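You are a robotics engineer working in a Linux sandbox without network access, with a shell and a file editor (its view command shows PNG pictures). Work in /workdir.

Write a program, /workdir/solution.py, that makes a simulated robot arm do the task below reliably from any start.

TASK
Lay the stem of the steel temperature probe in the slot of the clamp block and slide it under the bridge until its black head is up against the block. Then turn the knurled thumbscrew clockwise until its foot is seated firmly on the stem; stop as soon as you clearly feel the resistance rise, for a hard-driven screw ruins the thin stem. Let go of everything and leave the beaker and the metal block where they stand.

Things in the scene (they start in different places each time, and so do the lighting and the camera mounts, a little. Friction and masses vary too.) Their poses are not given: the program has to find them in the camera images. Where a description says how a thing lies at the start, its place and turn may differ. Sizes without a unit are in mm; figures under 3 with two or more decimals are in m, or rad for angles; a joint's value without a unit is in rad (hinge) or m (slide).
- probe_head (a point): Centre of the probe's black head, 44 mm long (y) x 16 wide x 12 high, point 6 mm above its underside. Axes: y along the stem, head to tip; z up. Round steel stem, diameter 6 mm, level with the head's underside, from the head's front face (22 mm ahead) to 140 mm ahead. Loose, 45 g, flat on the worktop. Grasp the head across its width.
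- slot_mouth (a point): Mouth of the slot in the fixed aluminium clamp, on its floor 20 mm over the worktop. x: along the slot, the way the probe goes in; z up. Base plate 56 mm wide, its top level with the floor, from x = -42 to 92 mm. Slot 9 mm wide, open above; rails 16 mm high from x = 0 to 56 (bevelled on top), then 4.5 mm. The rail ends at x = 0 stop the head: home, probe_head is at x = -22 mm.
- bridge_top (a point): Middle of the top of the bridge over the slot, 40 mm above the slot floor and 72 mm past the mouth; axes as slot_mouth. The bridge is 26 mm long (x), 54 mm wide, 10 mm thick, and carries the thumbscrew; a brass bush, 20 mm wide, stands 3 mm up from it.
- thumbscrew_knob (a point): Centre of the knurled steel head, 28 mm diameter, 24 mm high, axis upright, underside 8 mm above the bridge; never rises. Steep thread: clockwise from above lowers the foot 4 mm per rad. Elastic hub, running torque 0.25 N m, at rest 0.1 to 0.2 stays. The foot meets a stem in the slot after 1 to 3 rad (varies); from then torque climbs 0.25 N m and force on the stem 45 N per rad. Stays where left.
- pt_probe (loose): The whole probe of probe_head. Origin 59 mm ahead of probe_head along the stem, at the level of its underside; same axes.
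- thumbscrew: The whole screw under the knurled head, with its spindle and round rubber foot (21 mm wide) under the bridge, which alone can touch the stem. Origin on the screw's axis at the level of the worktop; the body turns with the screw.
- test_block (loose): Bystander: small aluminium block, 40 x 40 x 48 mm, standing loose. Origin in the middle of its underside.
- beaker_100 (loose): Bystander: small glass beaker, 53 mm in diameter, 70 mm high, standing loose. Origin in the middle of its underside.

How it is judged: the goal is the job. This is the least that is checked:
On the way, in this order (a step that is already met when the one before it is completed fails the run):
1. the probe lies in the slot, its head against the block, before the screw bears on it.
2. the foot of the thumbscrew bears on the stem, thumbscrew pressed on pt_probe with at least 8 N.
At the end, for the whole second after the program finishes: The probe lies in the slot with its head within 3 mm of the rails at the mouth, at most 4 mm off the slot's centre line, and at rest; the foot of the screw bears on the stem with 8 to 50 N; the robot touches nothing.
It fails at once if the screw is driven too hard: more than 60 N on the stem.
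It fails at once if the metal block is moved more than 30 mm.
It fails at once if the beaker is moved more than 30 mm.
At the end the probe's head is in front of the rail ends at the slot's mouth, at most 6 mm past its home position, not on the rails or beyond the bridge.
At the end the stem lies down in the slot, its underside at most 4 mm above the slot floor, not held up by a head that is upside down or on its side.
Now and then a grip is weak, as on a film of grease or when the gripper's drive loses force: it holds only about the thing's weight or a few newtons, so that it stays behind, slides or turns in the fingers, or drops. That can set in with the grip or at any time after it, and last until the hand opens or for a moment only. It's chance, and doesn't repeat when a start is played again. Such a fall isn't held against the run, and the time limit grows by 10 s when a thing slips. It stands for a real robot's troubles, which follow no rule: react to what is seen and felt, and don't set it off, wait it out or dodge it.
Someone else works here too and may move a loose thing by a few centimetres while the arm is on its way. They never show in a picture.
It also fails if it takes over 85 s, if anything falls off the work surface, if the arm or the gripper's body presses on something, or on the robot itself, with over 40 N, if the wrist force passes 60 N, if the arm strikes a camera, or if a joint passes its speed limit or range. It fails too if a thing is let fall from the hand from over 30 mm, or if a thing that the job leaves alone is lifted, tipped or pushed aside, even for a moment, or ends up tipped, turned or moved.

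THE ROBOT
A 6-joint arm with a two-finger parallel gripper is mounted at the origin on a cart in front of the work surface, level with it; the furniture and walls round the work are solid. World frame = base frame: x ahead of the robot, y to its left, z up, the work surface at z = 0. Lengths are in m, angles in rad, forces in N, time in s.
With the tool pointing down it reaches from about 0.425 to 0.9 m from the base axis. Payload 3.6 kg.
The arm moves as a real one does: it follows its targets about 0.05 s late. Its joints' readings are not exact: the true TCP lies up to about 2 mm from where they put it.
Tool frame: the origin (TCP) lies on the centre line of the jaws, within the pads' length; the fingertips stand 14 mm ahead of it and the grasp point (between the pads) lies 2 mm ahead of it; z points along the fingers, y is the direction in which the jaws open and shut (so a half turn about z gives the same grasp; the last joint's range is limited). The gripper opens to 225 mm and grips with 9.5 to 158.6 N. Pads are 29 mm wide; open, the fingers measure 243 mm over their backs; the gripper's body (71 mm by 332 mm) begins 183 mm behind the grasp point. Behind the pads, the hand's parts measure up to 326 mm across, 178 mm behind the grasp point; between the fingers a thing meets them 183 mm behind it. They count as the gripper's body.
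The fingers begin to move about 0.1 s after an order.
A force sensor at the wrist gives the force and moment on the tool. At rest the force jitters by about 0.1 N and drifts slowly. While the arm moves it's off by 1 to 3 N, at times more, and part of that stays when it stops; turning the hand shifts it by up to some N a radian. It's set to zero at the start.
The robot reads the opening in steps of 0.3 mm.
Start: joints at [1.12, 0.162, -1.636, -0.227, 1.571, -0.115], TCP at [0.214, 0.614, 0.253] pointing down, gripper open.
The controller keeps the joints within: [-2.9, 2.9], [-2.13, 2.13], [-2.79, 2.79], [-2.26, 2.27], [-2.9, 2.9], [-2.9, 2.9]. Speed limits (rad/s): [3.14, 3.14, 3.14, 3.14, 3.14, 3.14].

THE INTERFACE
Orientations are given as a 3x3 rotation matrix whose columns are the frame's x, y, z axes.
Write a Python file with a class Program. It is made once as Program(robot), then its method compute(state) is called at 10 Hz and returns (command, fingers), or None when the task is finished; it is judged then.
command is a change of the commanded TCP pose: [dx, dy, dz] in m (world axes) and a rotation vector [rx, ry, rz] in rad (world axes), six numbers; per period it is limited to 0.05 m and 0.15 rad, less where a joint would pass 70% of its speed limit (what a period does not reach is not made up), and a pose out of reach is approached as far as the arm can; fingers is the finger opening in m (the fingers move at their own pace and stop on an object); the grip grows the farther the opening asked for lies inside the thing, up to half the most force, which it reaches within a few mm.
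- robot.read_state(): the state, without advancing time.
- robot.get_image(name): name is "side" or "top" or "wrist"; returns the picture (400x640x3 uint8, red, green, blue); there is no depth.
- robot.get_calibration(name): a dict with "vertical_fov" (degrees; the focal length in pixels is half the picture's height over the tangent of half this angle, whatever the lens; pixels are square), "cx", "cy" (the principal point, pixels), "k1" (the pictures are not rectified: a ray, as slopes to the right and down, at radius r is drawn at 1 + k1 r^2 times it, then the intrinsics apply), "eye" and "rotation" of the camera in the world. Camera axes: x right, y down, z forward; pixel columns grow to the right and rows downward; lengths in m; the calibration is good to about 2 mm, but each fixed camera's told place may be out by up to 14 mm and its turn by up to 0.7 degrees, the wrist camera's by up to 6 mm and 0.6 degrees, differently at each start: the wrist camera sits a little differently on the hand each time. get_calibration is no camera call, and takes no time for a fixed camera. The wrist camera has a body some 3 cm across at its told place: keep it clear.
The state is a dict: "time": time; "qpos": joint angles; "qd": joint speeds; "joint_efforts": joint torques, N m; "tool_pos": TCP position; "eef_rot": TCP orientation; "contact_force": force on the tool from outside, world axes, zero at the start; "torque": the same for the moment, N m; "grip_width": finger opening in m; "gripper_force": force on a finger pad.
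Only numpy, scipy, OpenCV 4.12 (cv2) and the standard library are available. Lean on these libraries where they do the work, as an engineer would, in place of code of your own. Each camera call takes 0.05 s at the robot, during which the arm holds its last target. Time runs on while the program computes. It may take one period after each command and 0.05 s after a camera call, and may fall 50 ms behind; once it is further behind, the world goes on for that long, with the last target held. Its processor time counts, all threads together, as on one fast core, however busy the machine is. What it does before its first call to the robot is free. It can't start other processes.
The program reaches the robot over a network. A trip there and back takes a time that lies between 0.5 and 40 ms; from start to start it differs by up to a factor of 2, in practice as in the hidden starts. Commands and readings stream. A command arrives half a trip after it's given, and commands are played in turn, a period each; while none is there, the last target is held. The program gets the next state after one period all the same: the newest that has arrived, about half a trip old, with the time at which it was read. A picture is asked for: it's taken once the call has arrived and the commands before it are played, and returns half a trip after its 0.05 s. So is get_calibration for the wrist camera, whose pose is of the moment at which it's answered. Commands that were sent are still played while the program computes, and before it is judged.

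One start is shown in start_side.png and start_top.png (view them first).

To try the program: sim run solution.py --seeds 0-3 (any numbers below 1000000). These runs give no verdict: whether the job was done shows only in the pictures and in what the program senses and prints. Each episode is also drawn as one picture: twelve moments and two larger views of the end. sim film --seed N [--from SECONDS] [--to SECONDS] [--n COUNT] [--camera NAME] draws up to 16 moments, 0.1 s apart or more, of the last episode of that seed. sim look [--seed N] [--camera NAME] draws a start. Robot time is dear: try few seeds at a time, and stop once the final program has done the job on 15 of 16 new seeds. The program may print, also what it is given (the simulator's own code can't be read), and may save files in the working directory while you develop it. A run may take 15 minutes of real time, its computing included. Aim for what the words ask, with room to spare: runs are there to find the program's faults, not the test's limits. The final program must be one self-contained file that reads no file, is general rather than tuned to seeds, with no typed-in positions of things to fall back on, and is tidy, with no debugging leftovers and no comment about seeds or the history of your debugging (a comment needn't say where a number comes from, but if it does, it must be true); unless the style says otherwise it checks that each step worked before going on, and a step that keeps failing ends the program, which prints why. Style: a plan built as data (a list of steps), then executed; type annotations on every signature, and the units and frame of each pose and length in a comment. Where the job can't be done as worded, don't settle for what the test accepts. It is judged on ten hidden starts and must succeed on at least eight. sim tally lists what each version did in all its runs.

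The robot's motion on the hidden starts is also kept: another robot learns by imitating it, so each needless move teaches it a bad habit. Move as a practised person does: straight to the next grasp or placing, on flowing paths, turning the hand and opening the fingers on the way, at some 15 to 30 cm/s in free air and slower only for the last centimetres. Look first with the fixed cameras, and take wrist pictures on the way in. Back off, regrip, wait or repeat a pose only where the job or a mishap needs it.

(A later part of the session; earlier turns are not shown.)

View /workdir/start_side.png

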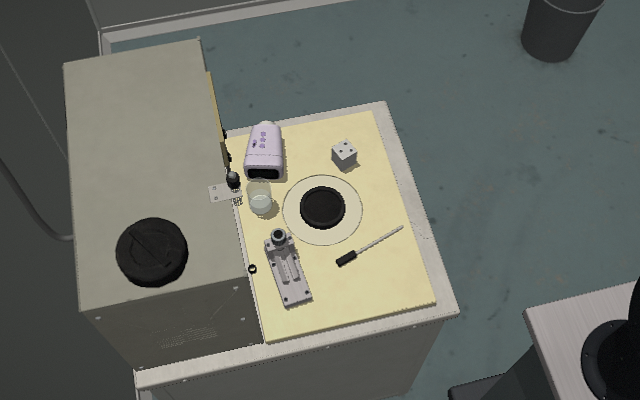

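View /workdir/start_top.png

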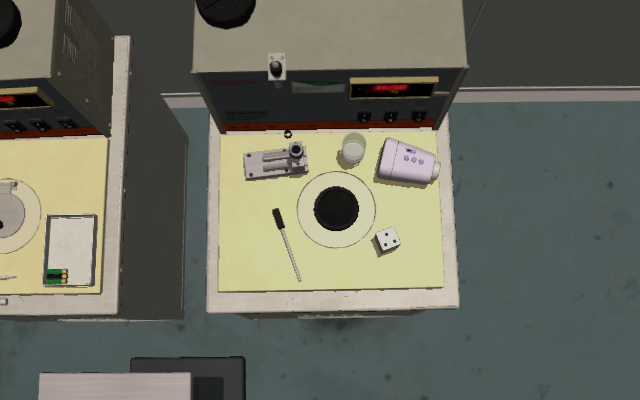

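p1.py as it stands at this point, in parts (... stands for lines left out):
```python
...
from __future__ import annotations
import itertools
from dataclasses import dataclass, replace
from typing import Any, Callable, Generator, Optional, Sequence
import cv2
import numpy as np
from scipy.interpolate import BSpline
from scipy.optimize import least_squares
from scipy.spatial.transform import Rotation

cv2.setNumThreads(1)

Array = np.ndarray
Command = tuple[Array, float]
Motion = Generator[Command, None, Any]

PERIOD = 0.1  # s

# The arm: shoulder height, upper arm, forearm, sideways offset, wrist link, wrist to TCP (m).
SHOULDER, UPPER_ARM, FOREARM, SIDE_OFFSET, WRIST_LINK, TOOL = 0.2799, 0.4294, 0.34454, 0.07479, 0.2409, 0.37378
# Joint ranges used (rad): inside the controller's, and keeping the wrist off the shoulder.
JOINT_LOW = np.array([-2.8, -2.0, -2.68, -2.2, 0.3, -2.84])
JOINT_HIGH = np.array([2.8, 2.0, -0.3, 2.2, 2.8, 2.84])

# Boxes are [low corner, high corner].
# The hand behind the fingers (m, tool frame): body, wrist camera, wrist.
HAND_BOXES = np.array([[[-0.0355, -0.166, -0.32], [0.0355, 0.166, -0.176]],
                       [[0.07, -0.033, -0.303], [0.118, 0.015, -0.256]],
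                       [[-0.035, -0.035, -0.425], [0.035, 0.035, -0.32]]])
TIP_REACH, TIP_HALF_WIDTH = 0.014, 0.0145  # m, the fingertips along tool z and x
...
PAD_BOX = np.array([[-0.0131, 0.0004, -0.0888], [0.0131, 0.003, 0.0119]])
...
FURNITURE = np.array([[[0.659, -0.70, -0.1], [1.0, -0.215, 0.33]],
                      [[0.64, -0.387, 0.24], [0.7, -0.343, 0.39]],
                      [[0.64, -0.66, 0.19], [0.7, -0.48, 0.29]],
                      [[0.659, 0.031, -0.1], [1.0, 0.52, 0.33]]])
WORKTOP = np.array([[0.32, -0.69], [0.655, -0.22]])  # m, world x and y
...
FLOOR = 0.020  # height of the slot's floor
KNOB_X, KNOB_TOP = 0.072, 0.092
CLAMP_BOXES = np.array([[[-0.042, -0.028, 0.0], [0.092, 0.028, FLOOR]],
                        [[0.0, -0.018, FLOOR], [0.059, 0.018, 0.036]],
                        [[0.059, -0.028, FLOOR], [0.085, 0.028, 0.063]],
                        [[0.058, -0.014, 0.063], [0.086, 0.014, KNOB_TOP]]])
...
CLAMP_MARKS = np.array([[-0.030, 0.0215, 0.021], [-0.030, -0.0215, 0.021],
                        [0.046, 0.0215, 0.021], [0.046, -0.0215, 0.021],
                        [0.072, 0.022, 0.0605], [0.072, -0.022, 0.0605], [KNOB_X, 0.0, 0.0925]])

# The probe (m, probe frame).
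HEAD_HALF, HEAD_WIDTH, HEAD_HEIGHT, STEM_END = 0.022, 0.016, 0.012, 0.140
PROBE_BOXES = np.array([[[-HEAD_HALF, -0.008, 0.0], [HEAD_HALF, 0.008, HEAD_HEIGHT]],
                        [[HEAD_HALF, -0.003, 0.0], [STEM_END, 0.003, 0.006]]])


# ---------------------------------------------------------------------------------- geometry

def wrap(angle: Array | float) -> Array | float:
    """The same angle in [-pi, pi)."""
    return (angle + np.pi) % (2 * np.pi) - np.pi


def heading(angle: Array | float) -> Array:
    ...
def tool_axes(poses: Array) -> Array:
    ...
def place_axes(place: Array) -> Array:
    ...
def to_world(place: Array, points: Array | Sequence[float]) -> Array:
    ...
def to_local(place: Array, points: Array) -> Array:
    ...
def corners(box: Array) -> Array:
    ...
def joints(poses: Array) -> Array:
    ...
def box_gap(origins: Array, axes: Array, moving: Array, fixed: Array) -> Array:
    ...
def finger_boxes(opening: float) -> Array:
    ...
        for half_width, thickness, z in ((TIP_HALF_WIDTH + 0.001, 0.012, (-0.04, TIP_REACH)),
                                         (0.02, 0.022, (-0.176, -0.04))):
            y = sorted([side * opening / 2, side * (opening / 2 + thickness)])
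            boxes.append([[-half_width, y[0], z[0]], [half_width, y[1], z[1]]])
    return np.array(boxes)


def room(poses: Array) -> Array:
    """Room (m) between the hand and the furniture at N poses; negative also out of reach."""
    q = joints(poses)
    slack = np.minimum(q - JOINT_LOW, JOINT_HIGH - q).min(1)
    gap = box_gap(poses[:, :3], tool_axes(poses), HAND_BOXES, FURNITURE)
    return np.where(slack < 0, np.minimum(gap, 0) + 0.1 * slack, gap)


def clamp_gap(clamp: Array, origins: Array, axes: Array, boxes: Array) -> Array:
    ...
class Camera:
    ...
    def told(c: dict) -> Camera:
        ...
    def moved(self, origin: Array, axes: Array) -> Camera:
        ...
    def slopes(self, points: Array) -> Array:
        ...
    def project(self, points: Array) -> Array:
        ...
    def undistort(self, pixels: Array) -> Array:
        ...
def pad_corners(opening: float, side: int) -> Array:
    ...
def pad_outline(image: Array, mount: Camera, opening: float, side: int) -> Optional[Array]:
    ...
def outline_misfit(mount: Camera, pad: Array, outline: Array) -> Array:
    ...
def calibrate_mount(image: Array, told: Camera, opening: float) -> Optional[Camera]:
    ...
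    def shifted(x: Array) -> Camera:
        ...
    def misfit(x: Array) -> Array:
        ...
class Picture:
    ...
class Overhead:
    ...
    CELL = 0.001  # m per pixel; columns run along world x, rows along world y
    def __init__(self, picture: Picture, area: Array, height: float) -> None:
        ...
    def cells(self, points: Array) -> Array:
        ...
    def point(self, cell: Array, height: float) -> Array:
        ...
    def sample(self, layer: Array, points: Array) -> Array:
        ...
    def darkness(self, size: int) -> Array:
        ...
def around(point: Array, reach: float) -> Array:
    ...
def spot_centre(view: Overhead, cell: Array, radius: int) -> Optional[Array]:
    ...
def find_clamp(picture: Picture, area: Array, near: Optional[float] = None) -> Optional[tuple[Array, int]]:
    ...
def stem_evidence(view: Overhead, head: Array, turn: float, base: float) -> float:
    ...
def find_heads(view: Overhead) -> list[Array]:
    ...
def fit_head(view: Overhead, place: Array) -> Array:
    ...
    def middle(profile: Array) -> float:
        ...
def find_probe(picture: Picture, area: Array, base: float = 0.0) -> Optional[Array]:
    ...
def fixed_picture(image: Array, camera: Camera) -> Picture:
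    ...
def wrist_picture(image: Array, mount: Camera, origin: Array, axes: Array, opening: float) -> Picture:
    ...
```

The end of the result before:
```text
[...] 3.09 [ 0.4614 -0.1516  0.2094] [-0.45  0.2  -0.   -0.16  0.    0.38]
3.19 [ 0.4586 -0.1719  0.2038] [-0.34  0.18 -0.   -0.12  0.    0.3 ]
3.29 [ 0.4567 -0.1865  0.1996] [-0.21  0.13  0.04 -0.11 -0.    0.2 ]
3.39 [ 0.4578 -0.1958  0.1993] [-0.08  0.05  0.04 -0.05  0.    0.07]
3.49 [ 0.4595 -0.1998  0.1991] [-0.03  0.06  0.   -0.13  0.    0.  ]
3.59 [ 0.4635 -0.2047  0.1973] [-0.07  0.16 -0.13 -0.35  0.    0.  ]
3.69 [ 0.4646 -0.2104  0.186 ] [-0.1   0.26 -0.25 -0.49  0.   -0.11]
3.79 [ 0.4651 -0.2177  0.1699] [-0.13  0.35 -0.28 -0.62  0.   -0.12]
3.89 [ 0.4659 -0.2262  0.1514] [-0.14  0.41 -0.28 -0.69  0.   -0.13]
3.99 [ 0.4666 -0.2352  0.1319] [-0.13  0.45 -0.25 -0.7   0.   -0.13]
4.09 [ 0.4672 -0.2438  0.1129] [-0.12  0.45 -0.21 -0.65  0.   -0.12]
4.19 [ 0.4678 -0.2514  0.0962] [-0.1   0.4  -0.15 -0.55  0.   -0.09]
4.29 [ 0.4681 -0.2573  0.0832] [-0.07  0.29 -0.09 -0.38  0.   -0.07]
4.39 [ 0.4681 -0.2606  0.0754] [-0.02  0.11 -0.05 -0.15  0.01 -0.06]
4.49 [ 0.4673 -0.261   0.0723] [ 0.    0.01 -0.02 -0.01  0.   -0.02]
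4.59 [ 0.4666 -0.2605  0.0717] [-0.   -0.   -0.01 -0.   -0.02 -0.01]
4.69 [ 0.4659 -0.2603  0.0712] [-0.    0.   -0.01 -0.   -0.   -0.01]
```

```bash
cd /workdir; cat > p2.py <<'E'


def clutter_map(picture: Picture, probe: Array) -> tuple[Overhead, Array]:
    """The worktop from above, and how near (0 to 1) each cell is to anything but the probe."""
    view = Overhead(picture, WORKTOP + [[-0.05], [0.05]], 0.0)
    smooth = np.log(cv2.medianBlur(view.grey.astype(np.uint8), 11).astype(np.float32) + 40)
    edges = (cv2.morphologyEx(smooth, cv2.MORPH_GRADIENT, np.ones((7, 7))) > 0.1).astype(np.float32)
    ends = view.cells(to_world(probe, [[-HEAD_HALF, 0, 0], [STEM_END, 0, 0]])).astype(int)
    cv2.line(edges, tuple(ends[0]), tuple(ends[1]), 0.0, 50)
    return view, cv2.blur(cv2.dilate(edges, np.ones((15, 15))), (31, 31))


# ---------------------------------------------------------------------------------- planning

PROBE_OPENING, PROBE_GRIP = 0.040, 0.008  # m, finger orders
KNOB_OPENING, KNOB_GRIP = 0.042, 0.020  # m, finger orders
TIP_CLEARANCE = 0.002  # m, from the fingertips' low corner to the underside of the head they hold
SAFE_ROOM, LEAST_ROOM = 0.010, 0.003  # m, between hand and furniture: wanted, and the least accepted
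LEANS = np.radians(np.arange(0.0, 45.0))

# Stations of the probe on its way in: x of the head (m, clamp frame), height of the head's
# underside over the slot's floor (m), and dip of the stem (rad).
HOVER = (-0.094, 0.066, 0.20)
ENTRY = (-0.087, 0.022, 0.14)
UNDER = (-0.068, 0.005, 0.025)
RESTING = (-0.058, 0.0025, 0.01)  # from here on the probe stays put when let go
HOME = (-HEAD_HALF, 0.002, 0.007)


def grip_poses(place: Array, lean: Array | float, height: float = 0.0, dip: float = 0.0) -> Array:
    """Hand poses that hold the head at these leans, for a probe at this place, height (m) and dip."""
    place, lean = np.asarray(place), np.asarray(lean)
    forward = np.sign(lean) * TIP_HALF_WIDTH * (np.cos(lean) - 1) - TIP_REACH * np.sin(lean)
    up = TIP_CLEARANCE + TIP_HALF_WIDTH * np.abs(np.sin(lean)) + TIP_REACH * np.cos(lean)
    forward, up = forward * np.cos(dip) + up * np.sin(dip), up * np.cos(dip) - forward * np.sin(dip)
    x, y, turn = np.moveaxis(place, -1, 0)
    return np.stack(np.broadcast_arrays(x + forward * np.cos(turn), y + forward * np.sin(turn), height + up,
                                        turn, lean - dip), -1)


def held_frames(poses: Array, lean: float) -> tuple[Array, Array]:
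    """Origins (m, world) and axes of a probe that the hand took at this lean and holds at these poses."""
    taken = grip_poses(np.zeros(3), lean)
    axes = tool_axes(poses) @ tool_axes(taken).T
    return poses[..., :3] - axes @ taken[:3], axes


def station_poses(clamp: Array, station: Sequence[float], lean: Array | float) -> Array:
    """Hand poses that hold the probe at a station."""
    x, height, dip = station
    return grip_poses(np.append(to_world(clamp, [x, 0, 0])[:2], clamp[2]), lean, FLOOR + height, dip)


def push_pose(clamp: Array, x: float) -> Array:
    """The roomiest hand pose with the shut fingertips' front edge at x (m, clamp frame), level with the head."""
    leans = LEANS[10:]
    edge = to_world(clamp, [x, 0.0, FLOOR + 0.005])
    poses = np.column_stack([np.tile(edge, (len(leans), 1)), np.full_like(leans, clamp[2]), leans])
    poses[:, :3] -= tool_axes(poses) @ [TIP_HALF_WIDTH, 0.0, TIP_REACH]
    return poses[np.argmax(np.minimum(room(poses), 2.5 * SAFE_ROOM) - 0.002 * np.abs(leans - 0.5))]


def lay_merit(clamp: Array) -> Array:
    """Merit of each of LEANS for laying the probe: room to spare (m), more if it goes right home."""
    hover, entry, resting, home = (room(station_poses(clamp, s, LEANS)) for s in (HOVER, ENTRY, RESTING, HOME))
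    way_in = np.minimum.reduce([hover, entry, resting])
    direct = np.minimum(way_in, home)
    return np.where(direct > SAFE_ROOM, 1 + np.minimum(direct, 2 * SAFE_ROOM), np.minimum(way_in, 2 * SAFE_ROOM))


def grip_room(poses: Array, clamp: Array) -> Array:
    """Room (m) for the open hand at N poses on the worktop, by the furniture and by the clamp."""
    beside = clamp_gap(clamp, poses[:, :3], tool_axes(poses), finger_boxes(PROBE_OPENING))
    return np.minimum(room(poses), beside + SAFE_ROOM / 2)


def plan_grip(probe: Array, clamp: Array) -> tuple[float, float, bool]:
    """Turn of the hand from the probe's heading, its lean, and whether the probe can be laid so held."""
    merit = lay_merit(clamp)
    enough = 1.0 if merit.max() > 1 else max(min(merit.max() - 0.002, SAFE_ROOM), LEAST_ROOM)
    turns = wrap(probe[2]) - probe[2] + np.array([0.0, -2 * np.pi])
    free = np.array([grip_room(grip_poses(probe + [0, 0, turn], LEANS), clamp) > SAFE_ROOM for turn in turns])
    for wanted in (enough, min(enough, SAFE_ROOM)):
        scores = np.where(free & (merit >= wanted), merit - 0.002 * LEANS, -1.0)
        if scores.max() > 0:
            i, j = np.unravel_index(scores.argmax(), scores.shape)
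            return turns[i], LEANS[j], True
    # Any grip will do to turn the probe; jaws that come askew square it up as they shut.
    turn, skew, lean = (a.ravel() for a in np.meshgrid(turns, np.arange(-4, 5) * 0.08, np.arange(-6, 7) * 0.1))
    rooms = grip_room(grip_poses(probe + np.outer(turn + skew, [0, 0, 1]), lean), clamp)
    cost = 4 * np.abs(skew) + np.abs(lean - 0.1) + 0.1 * np.abs(probe[2] + turn - clamp[2]) + 300 * np.maximum(1.5 * SAFE_ROOM - rooms, 0)
    best = cost.argmin()
    if rooms[best] < LEAST_ROOM:
        raise Setback("the hand cannot get at the probe's head")
    return turn[best] + skew[best], lean[best], False


def plan_turning(probe: Array, lean: float, clamp: Array, view: Overhead, clutter: Array) -> Array:
    """A clear place near the probe, held at this lean, where it can be taken as laying it needs."""
    needed = LEANS[np.argmax(lay_merit(clamp) - 0.002 * LEANS)]
    shifts, turns = np.arange(-0.12, 0.121, 0.02), np.arange(-3.6, 2.0, 0.2)
    places = np.stack(np.meshgrid(probe[0] + shifts, probe[1] + shifts, turns), -1).reshape(-1, 3)
    for x, margin in ((0.0, 0.03), (STEM_END, 0.005)):
        ends = places[:, :2] + x * heading(places[:, 2])[:, :2]
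        places = places[np.all((ends > WORKTOP[0] + margin) & (ends < WORKTOP[1] - margin), 1)]
    sweep = probe + (places - probe)[:, None] * np.linspace(0.2, 1, 7)[:, None]
    points = (sweep * [1, 1, 0])[:, :, None] + heading(sweep[..., 2])[:, :, None] * np.linspace(-0.03, STEM_END, 6)[:, None]
    near = view.sample(clutter, points.reshape(len(places), -1, 3)).reshape(points.shape[:3]).max(2)
    cost = (5 * np.linalg.norm(places[:, :2] - probe[:2], axis=1) + np.abs(places[:, 2] - probe[2])
            + 0.6 * np.abs(places[:, 2] - clamp[2]) + 5 * near[:, -1] + near.max(1))
    for batch in np.array_split(places[np.argsort(cost)], max(len(places) // 100, 1)):
        for wanted in (needed + 0.03, lean):
            batch = batch[grip_room(grip_poses(batch, wanted), clamp) > 1.6 * SAFE_ROOM] if len(batch) else batch
        if len(batch):
            batch = batch[clamp_gap(clamp, *held_frames(grip_poses(batch, lean), lean), PROBE_BOXES) > 0.02]
        if len(batch):
            return batch[0]
    raise Setback("there is no clear place to turn the probe")


def plan_strokes(knob: Array) -> tuple[float, float, float]:
    """Lean, first yaw and last yaw (rad) of the hand's strokes on the knob at this point (m, world)."""
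    yaws, best = np.arange(-2.0, 2.0, 0.04), (-np.inf, 0.0, 0.0, 0.0)
    for lean in np.arange(0.0, 0.61, 0.05):
        free = room(np.column_stack([np.tile(knob, (len(yaws), 1)), yaws, np.full_like(yaws, lean)])) > SAFE_ROOM
        edges = np.flatnonzero(np.diff(np.concatenate([[0], free, [0]]))).reshape(-1, 2)
        for first, last in edges:
            low, high = yaws[first], yaws[last - 1]
            best = max(best, (high - low - 1.5 * lean, lean, high, low))
    if best[2] - best[3] < 0.4:
        raise Setback("there is no room to turn the thumbscrew")
    return best[1:]


def curve(vias: Sequence[Array], count: int = 120) -> Array:
    """Poses along a flowing path from the first via to the last that rounds off those between."""
    degree = min(len(vias) - 1, 2)
    knots = np.concatenate([np.zeros(degree), np.linspace(0, 1, len(vias) - degree + 1), np.ones(degree)])
    return BSpline(knots, np.array(vias), degree)(np.linspace(0, 1, count))


def raised(pose: Array, up: float, back: float = 0.0) -> Array:
    """A pose lifted by up (m) and drawn back (m) along the fingers."""
    return pose + np.append([0, 0, up] - back * tool_axes(pose)[:, 2], [0, 0])


def route(leave: Sequence[Array], arrive: Sequence[Array], clamp: Array, opening: float,
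          held: Optional[float] = None) -> Array:
    """The most direct clear path through two runs of vias; held is the lean of a probe in the hand."""
    middle = (leave[-1] + arrive[0]) / 2
    detours = itertools.product((0, -0.03, 0.04, -0.07, -0.12, 0.1, 0.17, 0.25), (0, -0.05, 0.05), (0, 0.04, 0.09, 0.16), (0, 1))
    best, best_vias = -np.inf, None
    for dx, dy, dz, upright in sorted(detours, key=lambda d: np.linalg.norm(d[:3]) + 0.05 * d[3])[:120]:
        vias = [*leave, middle + [dx, dy, dz, 0, -upright * middle[4]], *arrive]
        poses = curve(vias, 36)
        gaps = [room(poses), clamp_gap(clamp, poses[:, :3], tool_axes(poses), finger_boxes(opening))]
        if held is not None:
            frames = held_frames(poses, held)
            gaps += [clamp_gap(clamp, *frames, PROBE_BOXES), box_gap(*frames, PROBE_BOXES, FURNITURE)]
        # The ends are given, so the room asked for shrinks to theirs on the way to them.
        from_start, from_end = (np.linalg.norm((poses - poses[i]) * [1, 1, 1, 0.15, 0.2], axis=1) for i in (0, -1))
        spare = min(np.min(gap - np.minimum.reduce([np.full_like(gap, 0.02), 0.7 * gap[0] + 0.06 * from_start - 0.001,
                                                    0.7 * gap[-1] + 0.06 * from_end - 0.001])) for gap in gaps)
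        if spare > best:
            best, best_vias = spare, vias
        if spare >= 0:
            break
    if best < -0.008:
        raise Setback("there is no clear path")
    return curve(best_vias)


def timed(path: Array, speed: Array | float, start: float = 0.0, end: float = 0.0) -> Array:
    """One pose per period along a path, within the TCP speed (m/s); start and end speeds are in m/s too."""
    steps = np.diff(path, axis=0)
    # Lengths in m of TCP travel; turning and joint motion are counted at their share of full speed.
    lengths = np.maximum.reduce([np.linalg.norm(steps[:, :3], axis=1),
                                 np.linalg.norm(steps[:, 3:], axis=1) * FULL_SPEED / TURN_SPEED,
                                 np.abs(np.diff(joints(path), axis=0)).max(1) * FULL_SPEED / JOINT_SPEED]) + 1e-9
    along = np.concatenate([[0], np.cumsum(lengths)])
    limit = np.full(len(path), speed) ** 2
    limit[0], limit[-1] = start ** 2, end ** 2
    pace = np.sqrt(np.min(limit + 2 * ACCELERATION * np.abs(along[:, None] - along), axis=1))
    times = np.concatenate([[0], np.cumsum(2 * lengths / (pace[1:] + pace[:-1]))])
    ticks = np.linspace(0, times[-1], max(int(np.ceil(times[-1] / PERIOD - 0.05)), 1) + 1)[1:]
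    return np.column_stack([np.interp(ticks, times, column) for column in path.T])


def easing(path: Array, slow: float, within: float, first: float = FULL_SPEED) -> Array:
    """Speed limits (m/s) along a path: slow over its last stretch (m), first over its first centimetre."""
    from_start, from_end = (np.linalg.norm(path[:, :3] - path[i, :3], axis=1) for i in (0, -1))
    return np.where(from_end < within, slow, np.where(from_start < 0.01, first, FULL_SPEED))
E
python3 - <<'E'
s=open('/workdir/p1.py').read()
s=s.replace("PERIOD = 0.1  # s\n","""PERIOD = 0.1  # s
FULL_SPEED, ACCELERATION = 0.29, 0.55  # m/s and m/s^2 of the TCP
TURN_SPEED, JOINT_SPEED = 1.35, 1.7  # rad/s
""").replace('''# ---------------------------------------------------------------------------------- geometry
''','''class Setback(Exception):
    """A step did not work; the message says why."""


# ---------------------------------------------------------------------------------- geometry
''')
open('/workdir/p1.py','w').write(s)
E
cat p1.py p2.py > p12.py; cat > t4.py <<'E'
from p12 import *
import pickle,time
S=pickle.load(open('d/S.pk','rb'));I=[]
start=np.array([.214,.6135,.252,1.235,0])
for s,(c,p) in enumerate(S):
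    d=pickle.load(open(f'd/s{s}.pk','rb'));pic=fixed_picture(d['top'],Camera.told(d['top_c']))
    T=[];o=[]
    def tm(f,*a):
        t=time.time()
        try: return f(*a)
        finally: T.append('%.0f'%((time.time()-t)*1e3))
    view,cl=clutter_map(pic,find_probe(pic,WORKTOP+[[-.02],[.02]]))
    im=cv2.cvtColor(view.grey.astype('u1'),cv2.COLOR_GRAY2BGR);im[...,0]=im[...,0]*(1-cl)
    try:
        turn,lean,ok=tm(plan_grip,p,c);p=p+[0,0,turn];g=grip_poses(p,lean);o+=[round(turn,2),round(np.degrees(lean)),ok]
        r=tm(route,[start],[raised(g,.05,.06),g],c,.04);o+=['t',len(timed(r,FULL_SPEED)),room(r).min().round(3)]
        if not ok:
            q=tm(plan_turning,p,lean,c,view,cl);o+=[(q-p).round(2)]
            g2=grip_poses(q,lean);r=tm(route,[g,raised(g,.03)],[raised(g2,.03),g2],c,.016,lean);o+=[len(timed(r,FULL_SPEED)),r[:,2].max().round(2)]
            e=view.cells(to_world(q,[[0,0,0],[.14,0,0]])).astype(int);cv2.arrowedLine(im,tuple(e[0]),tuple(e[1]),(0,0,255),3)
            turn,lean,ok=plan_grip(q,c);g=grip_poses(q+[0,0,turn],lean);o+=[round(turn,2),round(np.degrees(lean)),ok];I.append(im[::-1,::-1].transpose(1,0,2)[:,:450])
        h=station_poses(c,HOVER,lean);r=tm(route,[g,raised(g,.09)],[raised(h,.03),h],c,.016,lean);o+=['carry',len(timed(r,FULL_SPEED)),r[:,2].max().round(2),room(r).min().round(3),'merit',lay_merit(c)[round(np.degrees(lean))].round(3)]
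        k=to_world(c,[KNOB_X,0,.088]);l,a,b=tm(plan_strokes,k);o+=[np.round([l,a,b],2)]
        h=station_poses(c,HOME,lean) if lay_merit(c)[round(np.degrees(lean))]>1 else push_pose(c,-.044);kp=np.r_[k,a,l]
        r=tm(route,[h,raised(h,.03,.05)],[raised(kp,.03,.02),kp],c,.042);o+=[len(timed(r,FULL_SPEED)),room(r).min().round(3)]
    except Setback as e: o.append(e)
    print(s,*o,'|',*T)
I+=[I[0]*0]*(-len(I)%4);cv2.imwrite('m.png',np.vstack([np.hstack(I[i:i+4]) for i in range(0,len(I),4)]))
E
OMP_NUM_THREADS=1 python3 t4.py
```

View /workdir/m.png

```text
0 0.0 0 False t 39 0.165 [ 0.02  0.   -1.62] 18 0.05 0.0 27 True carry 19 0.19 0.021 merit 0.02 [ 0.55  0.64 -0.92] 27 0.013 | 6 2 8 2 46 8 7
1 0.0 13 True t 42 0.021 there is no clear path | 4 17 147
2 0.0 28 True t 39 0.077 carry 20 0.19 0.024 merit 0.02 [ 0.6   0.52 -0.92] 25 0.015 | 4 3 46 8 8
3 0.0 36 True t 44 0.152 carry 29 0.16 0.056 merit 1.02 [ 0.55  0.72 -0.84] 25 0.012 | 4 1 135 7 3
4 0.0 0 False t 39 0.165 [ 0.   -0.1   0.22] 11 0.05 0.0 31 True carry 27 0.25 0.022 merit 0.02 [ 0.55  0.72 -0.88] 27 0.013 | 5 1 6 2 129 7 7
5 0.0 33 True t 38 0.052 carry 15 0.13 0.028 merit 1.02 [ 0.55  0.76 -1.  ] 26 0.016 | 3 1 8 7 3
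6 0.0 29 True t 43 0.128 carry 32 0.25 0.055 merit 1.02 [ 0.55  0.72 -0.96] 25 0.013 | 4 1 131 7 3
7 0.0 33 True t 43 0.146 carry 30 0.25 0.051 merit 1.017 [ 0.55  0.72 -0.92] 26 0.011 | 4 1 129 7 3
8 0.0 11 True t 43 0.017 carry 18 0.13 0.014 merit 0.02 [ 0.35  1.04 -1.04] 26 0.01 | 3 1 131 7 3
9 0.0 40 True t 43 0.08 carry 30 0.16 0.057 merit 1.02 [ 0.6   0.6  -0.72] 24 0.016 | 3 1 38 7 6
10 0.0 -6 False t 40 0.016 [-0.04  0.    0.45] 10 0.05 0.0 35 True carry 15 0.13 0.021 merit 0.02 [ 0.55  0.68 -0.8 ] 27 0.016 | 5 1 8 2 13 7 6
11 0.0 0 True t 41 0.096 carry 18 0.13 0.048 merit 1.02 [ 0.   1.8 -2. ] 33 0.079 | 3 1 2 7 1
12 0.0 41 True t 45 0.162 carry 32 0.25 0.056 merit 1.02 [ 0.55  0.96 -1.08] 29 -0.0 | 3 1 131 7 13
13 0.0 33 True t 42 0.156 carry 30 0.16 0.049 merit 1.015 [ 0.55  0.56 -0.8 ] 25 0.015 | 3 1 129 7 3
14 -6.12 -11 False t 43 0.114 [-0.04  0.04  1.8 ] 20 0.05 0.0 21 True carry 14 0.13 0.029 merit 1.02 [ 0.55  0.72 -0.96] 24 0.014 | 5 1 10 2 13 7 3
15 -0.0 33 True t 43 0.105 carry 30 0.25 0.023 merit 0.02 [ 0.55  0.64 -0.8 ] 26 0.012 | 3 1 127 7 8
16 0.0 44 True t 44 0.258 carry 29 0.19 0.049 merit 1.02 [ 0.5   0.64 -0.76] 26 0.011 | 3 1 97 7 6
17 0.0 31 True t 39 0.039 carry 13 0.13 0.039 merit 1.02 [ 0.3   1.36 -1.4 ] 30 0.011 | 4 1 8 7 3
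18 0.0 33 True t 43 0.049 carry 33 0.13 0.049 merit 1.02 [ 0.4  1.  -1. ] 28 0.012 | 3 1 129 7 3
19 -5.96 6 False t 43 0.071 [-0.02  0.    1.82] 20 0.05 0.0 32 True carry 22 0.25 0.017 merit 1.015 [ 0.55  0.76 -1.04] 27 0.011 | 5 1 11 2 131 7 7
20 0.0 33 True t 43 0.267 carry 26 0.13 0.055 merit 1.02 [ 0.6   0.64 -0.8 ] 25 0.01 | 4 1 125 7 3
21 -6.2 6 False t 43 0.072 [-0.02  0.    1.79] 19 0.05 0.0 29 True carry 21 0.25 0.018 merit 0.02 [ 0.55  0.8  -0.96] 28 0.013 | 5 1 12 2 130 7 9
22 0.0 6 False t 39 0.154 [ 0.06  0.   -0.86] 13 0.05 0.0 44 True carry 13 0.13 0.031 merit 1.018 [ 0.6   0.72 -0.84] 25 0.014 | 5 1 7 2 2 7 20
23 0.0 -23 False t 40 0.013 [-0.02  0.    0.15] 8 0.05 0.0 40 True carry 14 0.13 0.008 merit 0.008 [ 0.55  0.64 -0.76] 27 0.004 | 5 2 8 2 8 7 8
```

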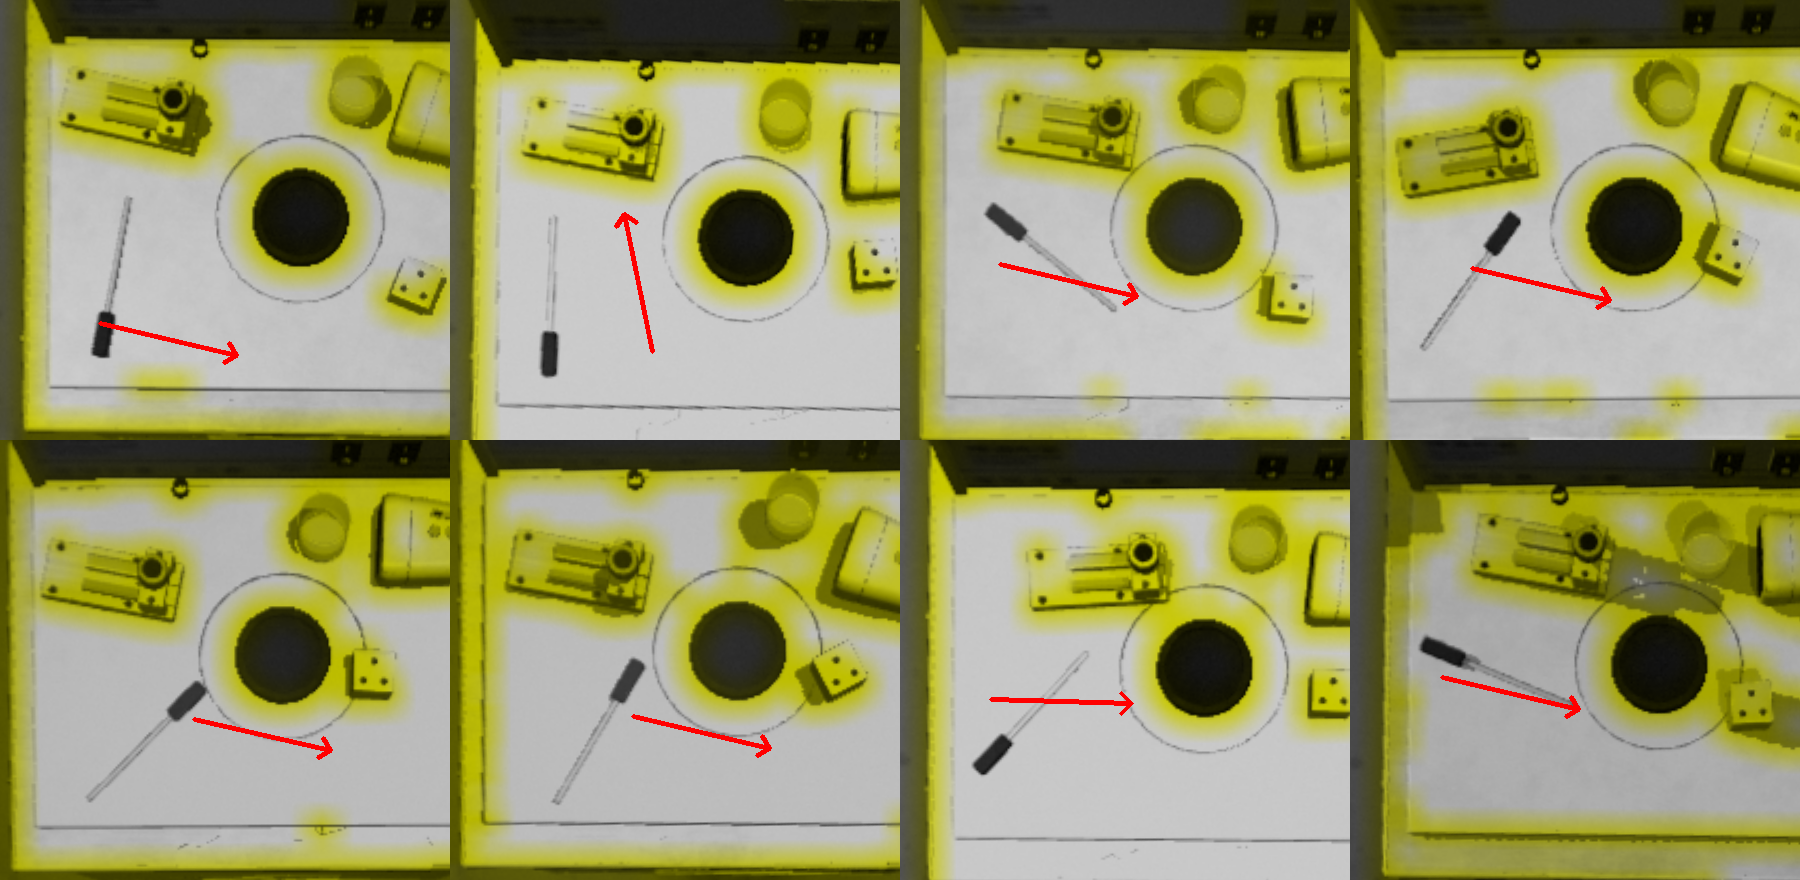

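```bash
cd /workdir; python3 - <<'E'
s=open('p2.py').read()
a=s.index("def curve(");b=s.index("def raised(")
s=s[:a]+'''def blending(vias: int, count: int) -> Array:
    """Weights of the vias at count points along a flowing path that rounds off all but its ends."""
    degree = min(vias - 1, 2)
    knots = np.concatenate([np.zeros(degree), np.linspace(0, 1, vias - degree + 1), np.ones(degree)])
    return BSpline(knots, np.eye(vias), degree)(np.linspace(0, 1, count))


def curve(*vias: Array) -> Array:
    """Closely spaced poses along the flowing path of some vias."""
    return blending(len(vias), 140) @ np.array(vias)


'''+s[b:]
a=s.index("def route(");b=s.index("def timed(")
s=s[:a]+'''def route(leave: Sequence[Array], arrive: Sequence[Array], clamp: Array, opening: float,
          held: Optional[float] = None) -> Array:
    """A direct, clear path through two runs of vias; held is the lean of a probe in the hand."""
    scale = np.array([1, 1, 1, 0.12, 0.25])  # m per unit of each pose coordinate
    middle = np.linspace(leave[-1], arrive[0], 4)[1:3]
    polar = np.linspace(*([np.hypot(p[0], p[1]), np.arctan2(p[1], p[0])] for p in (leave[-1], arrive[0])), 4)[1:3]
    middle[:, :2] = polar[:, :1] * heading(polar[:, 1])[:, :2]
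    weights = blending(len(leave) + 2 + len(arrive), 30)

    def vias(x: Array) -> Array:
        return np.array([*leave, *(middle + x.reshape(2, 5) / scale), *arrive])

    def gaps(poses: Array) -> Array:
        axes = tool_axes(poses)
        found = [box_gap(poses[:, :3], axes, HAND_BOXES, FURNITURE), 0.2 * joint_slack(poses), poses[:, 2] - TIP_REACH,
                 clamp_gap(clamp, poses[:, :3], axes, finger_boxes(opening))]
        if held is not None:
            frames = held_frames(poses, held)
            found += [clamp_gap(clamp, *frames, PROBE_BOXES), box_gap(*frames, PROBE_BOXES, FURNITURE)]
        return np.stack(found, 1)

    # The ends are given, so the room asked for shrinks to theirs on the way to them.
    plain = weights @ vias(np.zeros(10))
    ends = gaps(plain[[0, -1]])
    away = [np.linalg.norm((plain - plain[i]) * scale, axis=1)[:, None] for i in (0, -1)]
    wanted = np.minimum(np.minimum(0.8 * ends[0] + 0.05 * away[0], 0.8 * ends[1] + 0.05 * away[1]), 0.02)

    def residuals(xs: Array) -> Array:
        poses = np.concatenate([weights @ vias(x) for x in xs])
        short = np.maximum(wanted - gaps(poses).reshape(len(xs), *wanted.shape), 0).reshape(len(xs), -1)
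        return np.hstack([12 * short, xs, xs[:, :5] - xs[:, 5:]])

    def jacobian(x: Array) -> Array:
        values = residuals(np.vstack([x, x + 0.001 * np.eye(10)]))
        return (values[1:] - values[0]).T / 0.001

    bend = np.zeros(10)
    if residuals(bend[None]).max() > 0.01:
        bend = least_squares(lambda x: residuals(x[None])[0], bend, jacobian, x_scale=0.03, ftol=0.02, max_nfev=10).x
    path = curve(*vias(bend))
    if np.any(gaps(path[::2]) < np.minimum(ends.min(0) - 0.002, 0.002)):
        raise Setback("there is no clear path")
    return path


'''+s[b:]
open('p2.py','w').write(s)
s=open('p1.py').read()
s=s.replace('''def room(poses''','''def joint_slack(poses: Array) -> Array:
    """How far (rad) the joint nearest the end of its range is from it, at N poses."""
    q = joints(poses)
    return np.minimum(q - JOINT_LOW, JOINT_HIGH - q).min(1)


def room(poses''').replace('''    q = joints(poses)
    slack = np.minimum(q - JOINT_LOW, JOINT_HIGH - q).min(1)
''','''    slack = joint_slack(poses)
''')
open('p1.py','w').write(s)
E
sed -i 's/raised(h,.03),h\]/raised(h,.02),h]/' t4.py
cat p1.py p2.py > p12.py;OMP_NUM_THREADS=1 python3 t4.py
```

```text
0 0.0 0 False t 43 0.047 [ 0.02  0.   -1.62] 18 0.05 0.0 27 True carry 17 0.13 0.018 merit 0.02 [ 0.55  0.64 -0.92] 27 0.013 | 6 2 7 3 42 7 2
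1 0.0 13 True t 44 0.014 carry 21 0.12 0.015 merit 0.02 [ 0.55  0.72 -0.92] 24 0.012 | 4 26 40 7 26
2 0.0 28 True t 42 0.041 carry 17 0.13 0.017 merit 0.02 [ 0.6   0.52 -0.92] 26 0.015 | 4 2 42 7 2
3 0.0 36 True t 49 0.017 carry 29 0.13 0.056 merit 1.02 [ 0.55  0.72 -0.84] 26 0.012 | 4 19 57 7 25
4 0.0 0 False t 43 0.039 [ 0.   -0.1   0.22] 11 0.05 0.0 31 True carry 27 0.16 0.022 merit 0.02 [ 0.55  0.72 -0.88] 28 0.013 | 6 2 7 3 47 7 2
5 0.0 33 True t 42 0.024 carry 15 0.13 0.018 merit 1.02 [ 0.55  0.76 -1.  ] 27 0.016 | 3 2 45 7 24
6 0.0 29 True t 49 0.019 carry 31 0.13 0.046 merit 1.02 [ 0.55  0.72 -0.96] 26 0.013 | 4 17 56 7 2
7 0.0 33 True t 47 0.016 carry 29 0.13 0.045 merit 1.017 [ 0.55  0.72 -0.92] 27 0.011 | 4 27 49 7 2
8 0.0 11 True t 46 0.012 carry 16 0.12 0.017 merit 0.02 [ 0.35  1.04 -1.04] 27 0.01 | 4 26 50 7 21
9 0.0 40 True t 46 0.019 carry 30 0.14 0.058 merit 1.02 [ 0.6   0.6  -0.72] 24 0.016 | 4 25 45 7 24
10 0.0 -6 False t 42 0.013 [-0.04  0.    0.45] 10 0.05 0.0 35 True carry 14 0.13 0.018 merit 0.02 [ 0.55  0.68 -0.8 ] 27 0.016 | 6 25 9 3 33 6 25
11 0.0 0 True t 45 0.033 carry 18 0.12 0.048 merit 1.02 [ 0.   1.8 -2. ] 34 0.079 | 4 2 3 7 2
12 0.0 41 True t 50 0.016 carry 32 0.17 0.056 merit 1.02 [ 0.55  0.96 -1.08] 29 0.011 | 4 25 50 7 26
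13 0.0 33 True t 47 0.016 carry 30 0.13 0.045 merit 1.015 [ 0.55  0.56 -0.8 ] 25 0.015 | 3 25 53 7 2
14 -6.12 -11 False t 45 0.008 [-0.04  0.04  1.8 ] 20 0.05 0.0 21 True carry 14 0.12 0.018 merit 1.02 [ 0.55  0.72 -0.96] 24 0.014 | 6 15 11 3 47 7 2
15 -0.0 33 True t 47 0.02 carry 29 0.13 0.023 merit 0.02 [ 0.55  0.64 -0.8 ] 27 0.012 | 3 21 54 7 2
16 0.0 44 True t 49 0.026 carry 29 0.14 0.055 merit 1.02 [ 0.5   0.64 -0.76] 26 0.011 | 3 2 53 7 19
17 0.0 31 True t 42 0.02 carry 13 0.13 0.027 merit 1.02 [ 0.3   1.36 -1.4 ] 30 0.011 | 3 18 25 7 25
18 0.0 33 True t 46 0.018 carry 33 0.13 0.043 merit 1.02 [ 0.4  1.  -1. ] 29 0.012 | 3 26 35 7 20
19 -5.96 6 False t 47 0.012 [-0.02  0.    1.82] 20 0.05 0.0 32 True carry 18 0.13 0.016 merit 1.015 [ 0.55  0.76 -1.04] 28 0.011 | 5 20 11 3 42 7 2
20 0.0 33 True t 48 0.041 carry 27 0.16 0.055 merit 1.02 [ 0.6   0.64 -0.8 ] 25 0.01 | 4 2 32 6 2
21 -6.2 6 False t 47 0.013 [-0.02  0.    1.79] 20 0.05 0.0 29 True carry 17 0.14 0.017 merit 0.02 [ 0.55  0.8  -0.96] 28 0.013 | 5 17 11 3 44 7 12
22 0.0 6 False t 42 0.091 [ 0.06  0.   -0.86] 13 0.05 0.0 44 True carry 13 0.13 0.031 merit 1.018 [ 0.6   0.72 -0.84] 26 0.014 | 5 2 7 3 36 7 26
23 0.0 -23 False t 42 0.009 [-0.02  0.    0.15] 8 0.05 0.0 40 True carry 13 0.13 0.008 merit 0.008 [ 0.55  0.64 -0.76] 27 0.004 | 6 20 8 40 49 7 19
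```

```bash
cd /workdir; python3 - <<'E'
s=open('p2.py').read()
s=s.replace("0.8 * ends[0] + 0.05 * away[0], 0.8 * ends[1] + 0.05 * away[1]), 0.02)","0.8 * ends[0] + 0.07 * away[0], 0.8 * ends[1] + 0.07 * away[1]), 0.03)")
s=s.replace("ENTRY = (-0.087, 0.022, 0.14)\n","ENTRY = (-0.089, 0.021, 0.135)\n").replace("0.042, 0.020","0.046, 0.020")
s=s.replace("    scale = np.array([1, 1, 1, 0.12, 0.25])  # m per unit of each pose coordinate\n","").replace("/ scale)","/ POSE_SCALE)").replace("* scale,","* POSE_SCALE,")
s=s.replace("LEANS = np","POSE_SCALE = np.array([1, 1, 1, 0.12, 0.25])  # m per unit of each coordinate of a hand pose\nLEANS = np")
open('p2.py','w').write(s)
E
cat > p3.py <<'E'


# --------------------------------------------------------------------------------- execution

class Program:
    def __init__(self, robot: Any) -> None:
        self.robot = robot
        self.state: dict = {}
        self.pose = np.zeros(5)
        self.velocity = np.zeros(5)
        self.fingers = PROBE_OPENING
        self.exit: list[Array] = []
        self.run = self.execute()

    def compute(self, state: dict) -> Optional[Command]:
        self.state = state
        return next(self.run, None)

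    def note(self, *a): pass

    def execute(self) -> Motion:
        try:
            yield from self.survey()
            while True:
                yield from self.take_probe()
                if self.ready: break
                yield from self.turn_probe()
            yield from self.carry()
            yield from self.slide()
            yield from self.push()
            yield from self.tighten()
        except Setback as e:
            print("SETBACK", e)

    def command(self, pose: Array) -> Command:
        turn = Rotation.from_matrix(tool_axes(pose) @ tool_axes(self.pose).T).as_rotvec()
        step = pose - self.pose
        self.pose, self.velocity = pose.copy(), step / PERIOD
        return np.concatenate([step[:3], turn]), self.fingers

    def hold(self, periods: int) -> Motion:
        for _ in range(periods):
            yield self.command(self.pose)

    def follow(self, path: Array, speed: Array | float = FULL_SPEED, end: float = 0.0, limit: float = 14.0) -> Motion:
        poses = timed(path, speed, float(np.linalg.norm(self.velocity[:3])), end)
        rest = self.state["contact_force"]
        for i, pose in enumerate(poses):
            yield self.command(pose)
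            if np.linalg.norm(self.state["contact_force"] - rest) > limit:
                raise Setback("the hand ran into something")
        if end == 0:
            self.velocity = np.zeros(5)

    def onward(self) -> list[Array]:
        vias, self.exit = [self.pose, *self.exit], []
        return vias if len(vias) > 1 or not self.velocity.any() else [self.pose, self.pose + 0.2 * self.velocity]

    def look(self) -> Picture:
        image = self.robot.get_image("wrist")
        told = Camera.told(self.robot.get_calibration("wrist"))
        axes = told.axes @ self.told_mount.axes.T
        return wrist_picture(image, self.mount, told.eye - axes @ self.told_mount.eye, axes, self.state["grip_width"])

    def sight_clamp(self, picture: Picture) -> bool:
        found = find_clamp(picture, around(to_world(self.clamp, [0.025, 0, 0]), 0.14), self.clamp[2])
        self.note("clamp", found)
        if found is not None:
            self.clamp = found[0]
        return found is not None

    def survey(self) -> Motion:
        origin, axes = self.state["tool_pos"], self.state["eef_rot"]
        self.pose = np.append(origin, [np.arctan2(axes[1, 0], axes[0, 0]), 0.0])
        self.told_mount = Camera.told(self.robot.get_calibration("wrist")).moved(-axes.T @ origin, axes.T)
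        self.mount = calibrate_mount(self.robot.get_image("wrist"), self.told_mount, self.state["grip_width"])
        clamps, probes = [], []
        for name in ("side", "top"):
            picture = fixed_picture(self.robot.get_image(name), Camera.told(self.robot.get_calibration(name)))
            clamps.append(find_clamp(picture, WORKTOP + [[-0.04], [0.04]])[0])
            probes.append(find_probe(picture, WORKTOP + [[-0.02], [0.02]]))
        self.clamp, self.probe = np.mean(clamps, 0), np.mean(probes, 0)
        self.top_view, self.clutter = clutter_map(picture, probes[-1])
        self.note("survey", self.clamp, self.probe)
        yield from ()

    def aim(self) -> Array:
        turn, self.lean, self.ready = plan_grip(self.probe, self.clamp)
        self.note("aim", turn, np.degrees(self.lean), self.ready)
        self.taken_at = self.probe + [0, 0, turn]
        return grip_poses(self.taken_at, self.lean)

    def take_probe(self) -> Motion:
        self.fingers = PROBE_OPENING
        for distance, pace in ((0.17, 0.12), (0.05, 0.05)):
            grip = self.aim()
            away = np.linalg.norm((self.pose - grip) * POSE_SCALE)
            if away < 1.3 * distance:
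                continue
            near = min(0.1, 0.4 * away)
            path = route(self.onward(), [raised(grip, 0.4 * near, 0.6 * near), grip], self.clamp, PROBE_OPENING)
            left = np.linalg.norm((path - grip) * POSE_SCALE, axis=1)
            yield from self.follow(path[:np.flatnonzero(left > distance)[-1] + 2], end=pace)
            picture = self.look()
            self.sight_clamp(picture)
            seen = find_probe(picture, around(self.probe, 0.07))
            self.note("probe", seen)
            if seen is not None:
                self.probe = seen
        grip = self.aim()
        path = curve(*self.onward(), raised(grip, 0.015, 0.012), grip)
        yield from self.follow(path, easing(path, 0.04, 0.012))
        self.fingers = PROBE_GRIP
        yield from self.hold(4)
        self.note("grip", self.state["grip_width"], self.state["gripper_force"], self.state["tool_pos"] - self.pose[:3])

    def turn_probe(self) -> Motion:
        place = plan_turning(self.taken_at, self.lean, self.clamp, self.top_view, self.clutter)
        down = grip_poses(place, self.lean, 0.001)
        path = route([self.pose, raised(self.pose, 0.025)], [raised(down, 0.025), down], self.clamp, HEAD_WIDTH, self.lean)
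        yield from self.follow(path, easing(path, 0.05, 0.01))
        self.fingers = PROBE_OPENING
        yield from self.hold(2)
        self.probe = place
        self.exit = [raised(self.pose, 0.03)]

    def carry(self) -> Motion:
        hover = station_poses(self.clamp, HOVER, self.lean)
        path = route([self.pose, raised(self.pose, 0.09)], [raised(hover, 0.02), hover], self.clamp, HEAD_WIDTH, self.lean)
        cut = np.flatnonzero(path[:, 2] > path[0, 2] + 0.025)[0]
        yield from self.follow(path[:cut + 1], end=0.1)
        self.look()
        yield from self.follow(path[cut:], end=0.03)
        self.sight_clamp(self.look())

    def feel(self, direction: Array, reach: float) -> Motion:
        rest = self.state["contact_force"]
        for _ in range(round(reach / 0.0005)):
            yield self.command(self.pose + np.append(0.0005 * direction, [0, 0]))
            if (rest - self.state["contact_force"]) @ direction > 4.0:
                return True
        return False

    def slide(self) -> Motion:
        self.direct = room(station_poses(self.clamp, HOME, self.lean)[None])[0] > 0.6 * SAFE_ROOM
        stop = (HOME[0] - 0.002, *HOME[1:]) if self.direct else RESTING
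        entry, under, last = (station_poses(self.clamp, s, self.lean) for s in (ENTRY, UNDER, stop))
        path = curve(self.pose, (self.pose + entry) / 2, entry, (entry + under) / 2, under, last)
        self.note("slide", self.direct, room(path).min())
        yield from self.follow(path, np.minimum(easing(path, 0.02, 0.004), 0.06), end=0.005 * self.direct)
        if self.direct:
            self.note("felt", (yield from self.feel(heading(self.clamp[2]), 0.006)), to_local(self.clamp, held_frames(self.pose, self.lean)[0]))
        self.fingers = 0.028
        yield from self.hold(2)
        self.velocity = np.zeros(5)
        self.exit = [raised(self.pose, 0.02, 0.05)]

    def push(self) -> Motion:
        if self.direct:
            return
        behind, home = push_pose(self.clamp, RESTING[0] - HEAD_HALF - 0.007), push_pose(self.clamp, -2 * HEAD_HALF - 0.002)
        path = curve(self.pose, behind)
        self.note("back", room(path).min(), behind, home)
        yield from self.follow(path, 0.15)
        self.fingers = 0.0
        yield from self.hold(3)
        path = curve(behind, home)
        yield from self.follow(path, np.minimum(easing(path, 0.02, 0.004), 0.05), end=0.005)
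        self.note("felt", (yield from self.feel(heading(self.clamp[2]), 0.006)))
        self.velocity = np.zeros(5)
        self.exit = [self.pose - np.append(0.008 * heading(self.clamp[2]), [0, 0]), raised(self.pose, 0.02, 0.05)]

    def twist(self) -> float:
        return float(-self.state["torque"] @ self.state["eef_rot"][:, 2] / np.cos(self.pose[4]))

    def tighten(self) -> Motion:
        knob = to_world(self.clamp, [KNOB_X, 0, KNOB_TOP - 0.003])
        lean, first, last = plan_strokes(knob)
        start = np.append(knob, [first, lean])
        path = route(self.onward(), [raised(start, 0.03, 0.03), start], self.clamp, KNOB_OPENING)
        cut = np.flatnonzero(np.linalg.norm((path - start) * POSE_SCALE, axis=1) > 0.04)[-1]
        yield from self.follow(path[:20], end=0.15)
        self.fingers = KNOB_OPENING
        yield from self.follow(path[19:cut + 1], end=0.05)
        picture = self.look()
        self.sight_clamp(picture)
        h = find_heads(Overhead(picture, around(to_world(self.clamp, [-0.04, 0, 0]), 0.08), FLOOR + 0.006))
        self.note("head", [to_local(self.clamp, np.append(p[:2], 0)) for p in h])
        start[:3] = to_world(self.clamp, [KNOB_X, 0, KNOB_TOP - 0.003])
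        yield from self.follow(curve(*self.onward(), raised(start, 0.01, 0.005), start), 0.08)
        turned, samples, seated = 0.0, [], False
        while not seated and turned < 4.5:
            yield from self.hold(2)
            rest, zero = self.state["contact_force"], self.twist()
            self.fingers = KNOB_GRIP
            yield from self.hold(3)
            rate = 0.0
            while self.pose[3] > last + 1e-6 and not seated:
                rate = min(rate + 0.2, 0.6, np.sqrt(4 * (self.pose[3] - last)), (self.pose[3] - last) / PERIOD)
                force = self.state["contact_force"] - rest
                yield self.command(self.pose + np.append(2e-5 * force, [-rate * PERIOD, 0]))
                turned += rate * PERIOD
                torque = self.twist() - zero
                self.note("turn %.2f %.3f" % (turned, torque), force.round(1), ((self.state["tool_pos"] - start[:3]) * 1e3).round(1), self.state["grip_width"], self.state["gripper_force"])
                if 0.45 < turned < 1.0:
                    samples.append(torque)
                seated = turned > 1.0 and torque > np.median(samples) + 0.15
            self.velocity = np.zeros(5)
            self.fingers = KNOB_OPENING
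            yield from self.hold(2)
            if not seated:
                start[:3] = self.pose[:3]
                yield from self.follow(curve(self.pose, start))
        yield from self.follow(curve(self.pose, raised(self.pose, 0.02, 0.04)))
        self.look()
E
cat > devtail.py <<'E'

import pickle,time as _t
np.set_printoptions(precision=4,suppress=True,linewidth=200)
class _Robot:
    def __init__(s,r,o): s.r,s.o=r,o
    def read_state(s): return s.r.read_state()
    def get_calibration(s,n):
        c=s.r.get_calibration(n); s.o.rec['cal'].append((n,s.o.state.get('time'),c)); return c
    def get_image(s,n):
        pre=s.r.get_calibration(n) if PRE else None
        im=s.r.get_image(n); s.o.rec['img'].append(dict(name=n,im=im,st=s.o.state,pose=s.o.pose.copy(),lean=getattr(s.o,'lean',None),clamp=getattr(s.o,'clamp',None),pre=pre,cal=len(s.o.rec['cal']))); return im
PRE=False
_P=Program
class Program(_P):
    def __init__(s,robot):
        s.rec=dict(cal=[],img=[],log=[]); super().__init__(_Robot(robot,s))
    def note(s,*a): print('%.1f'%s.state['time'],*a)
    def compute(s,st):
        try: c=super().compute(st)
        except Exception:
            import traceback; traceback.print_exc(); print(traceback.format_exc()); c=None
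        s.rec['log'].append((st,s.pose.copy(),s.fingers))
        if c is None:
            for n in('top','side','wrist'): s.robot.get_image(n); s.robot.get_calibration(n)
            s.rec['mount']=(s.mount.__dict__,s.told_mount.__dict__)
            k='%.6f'%[c for n,_,c in s.rec['cal'] if n=='top'][0]['eye'][0]; print('KEY',k); pickle.dump(s.rec,open(f'd/r_{k}.pk','wb'))
        return c
E
cat > go.sh <<'E'
#!/bin/bash
cd /workdir; cat p1.py p2.py p3.py > sol.py; cat sol.py devtail.py > dev.py
sim run dev.py --seeds $1 > o.txt
python3 - <<'P'
import re,os
for blk in re.split(r'(?m)^(?=seed \d+: )',open('o.txt').read()):
    m=re.match(r'seed (\d+):',blk);k=re.search(r'KEY ([\d.]+)',blk)
    if m and k: os.rename(f'd/r_{k[1]}.pk',f'd/r{m[1]}.pk')
P
cat o.txt
E
chmod +x go.sh; sed -i 's/^PRE=False/PRE=True/' devtail.py; ./go.sh 3
```

```text
seed 3: ran (7.57 s, 0.12 s of it while the program computed)
  peaks (forces smoothed over 0.04 s; joint_speed as a share of its limit): {'wrist_N': 20.74, 'joint_speed': 0.23}; upsets: ['pt_probe was moved 25 mm at 3.6 s']
  printed:
    0.0 survey [ 0.5624 -0.3039 -1.538 ] [ 0.3912 -0.4033  1.0207]
    0.0 aim 0.0 36.0 True
    4.3 clamp (array([ 0.5589, -0.3003, -1.5351]), 4)
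    4.3 probe None
    4.3 aim 0.0 35.0 True
    5.2 clamp (array([ 0.5604, -0.2997, -1.5331]), 5)
    5.2 probe None
    5.2 aim 0.0 35.0 True
    SETBACK the hand ran into something
    KEY 0.229505
seed 3 drawn, picture: /workdir/pics/film_53_3.png
1 run
```

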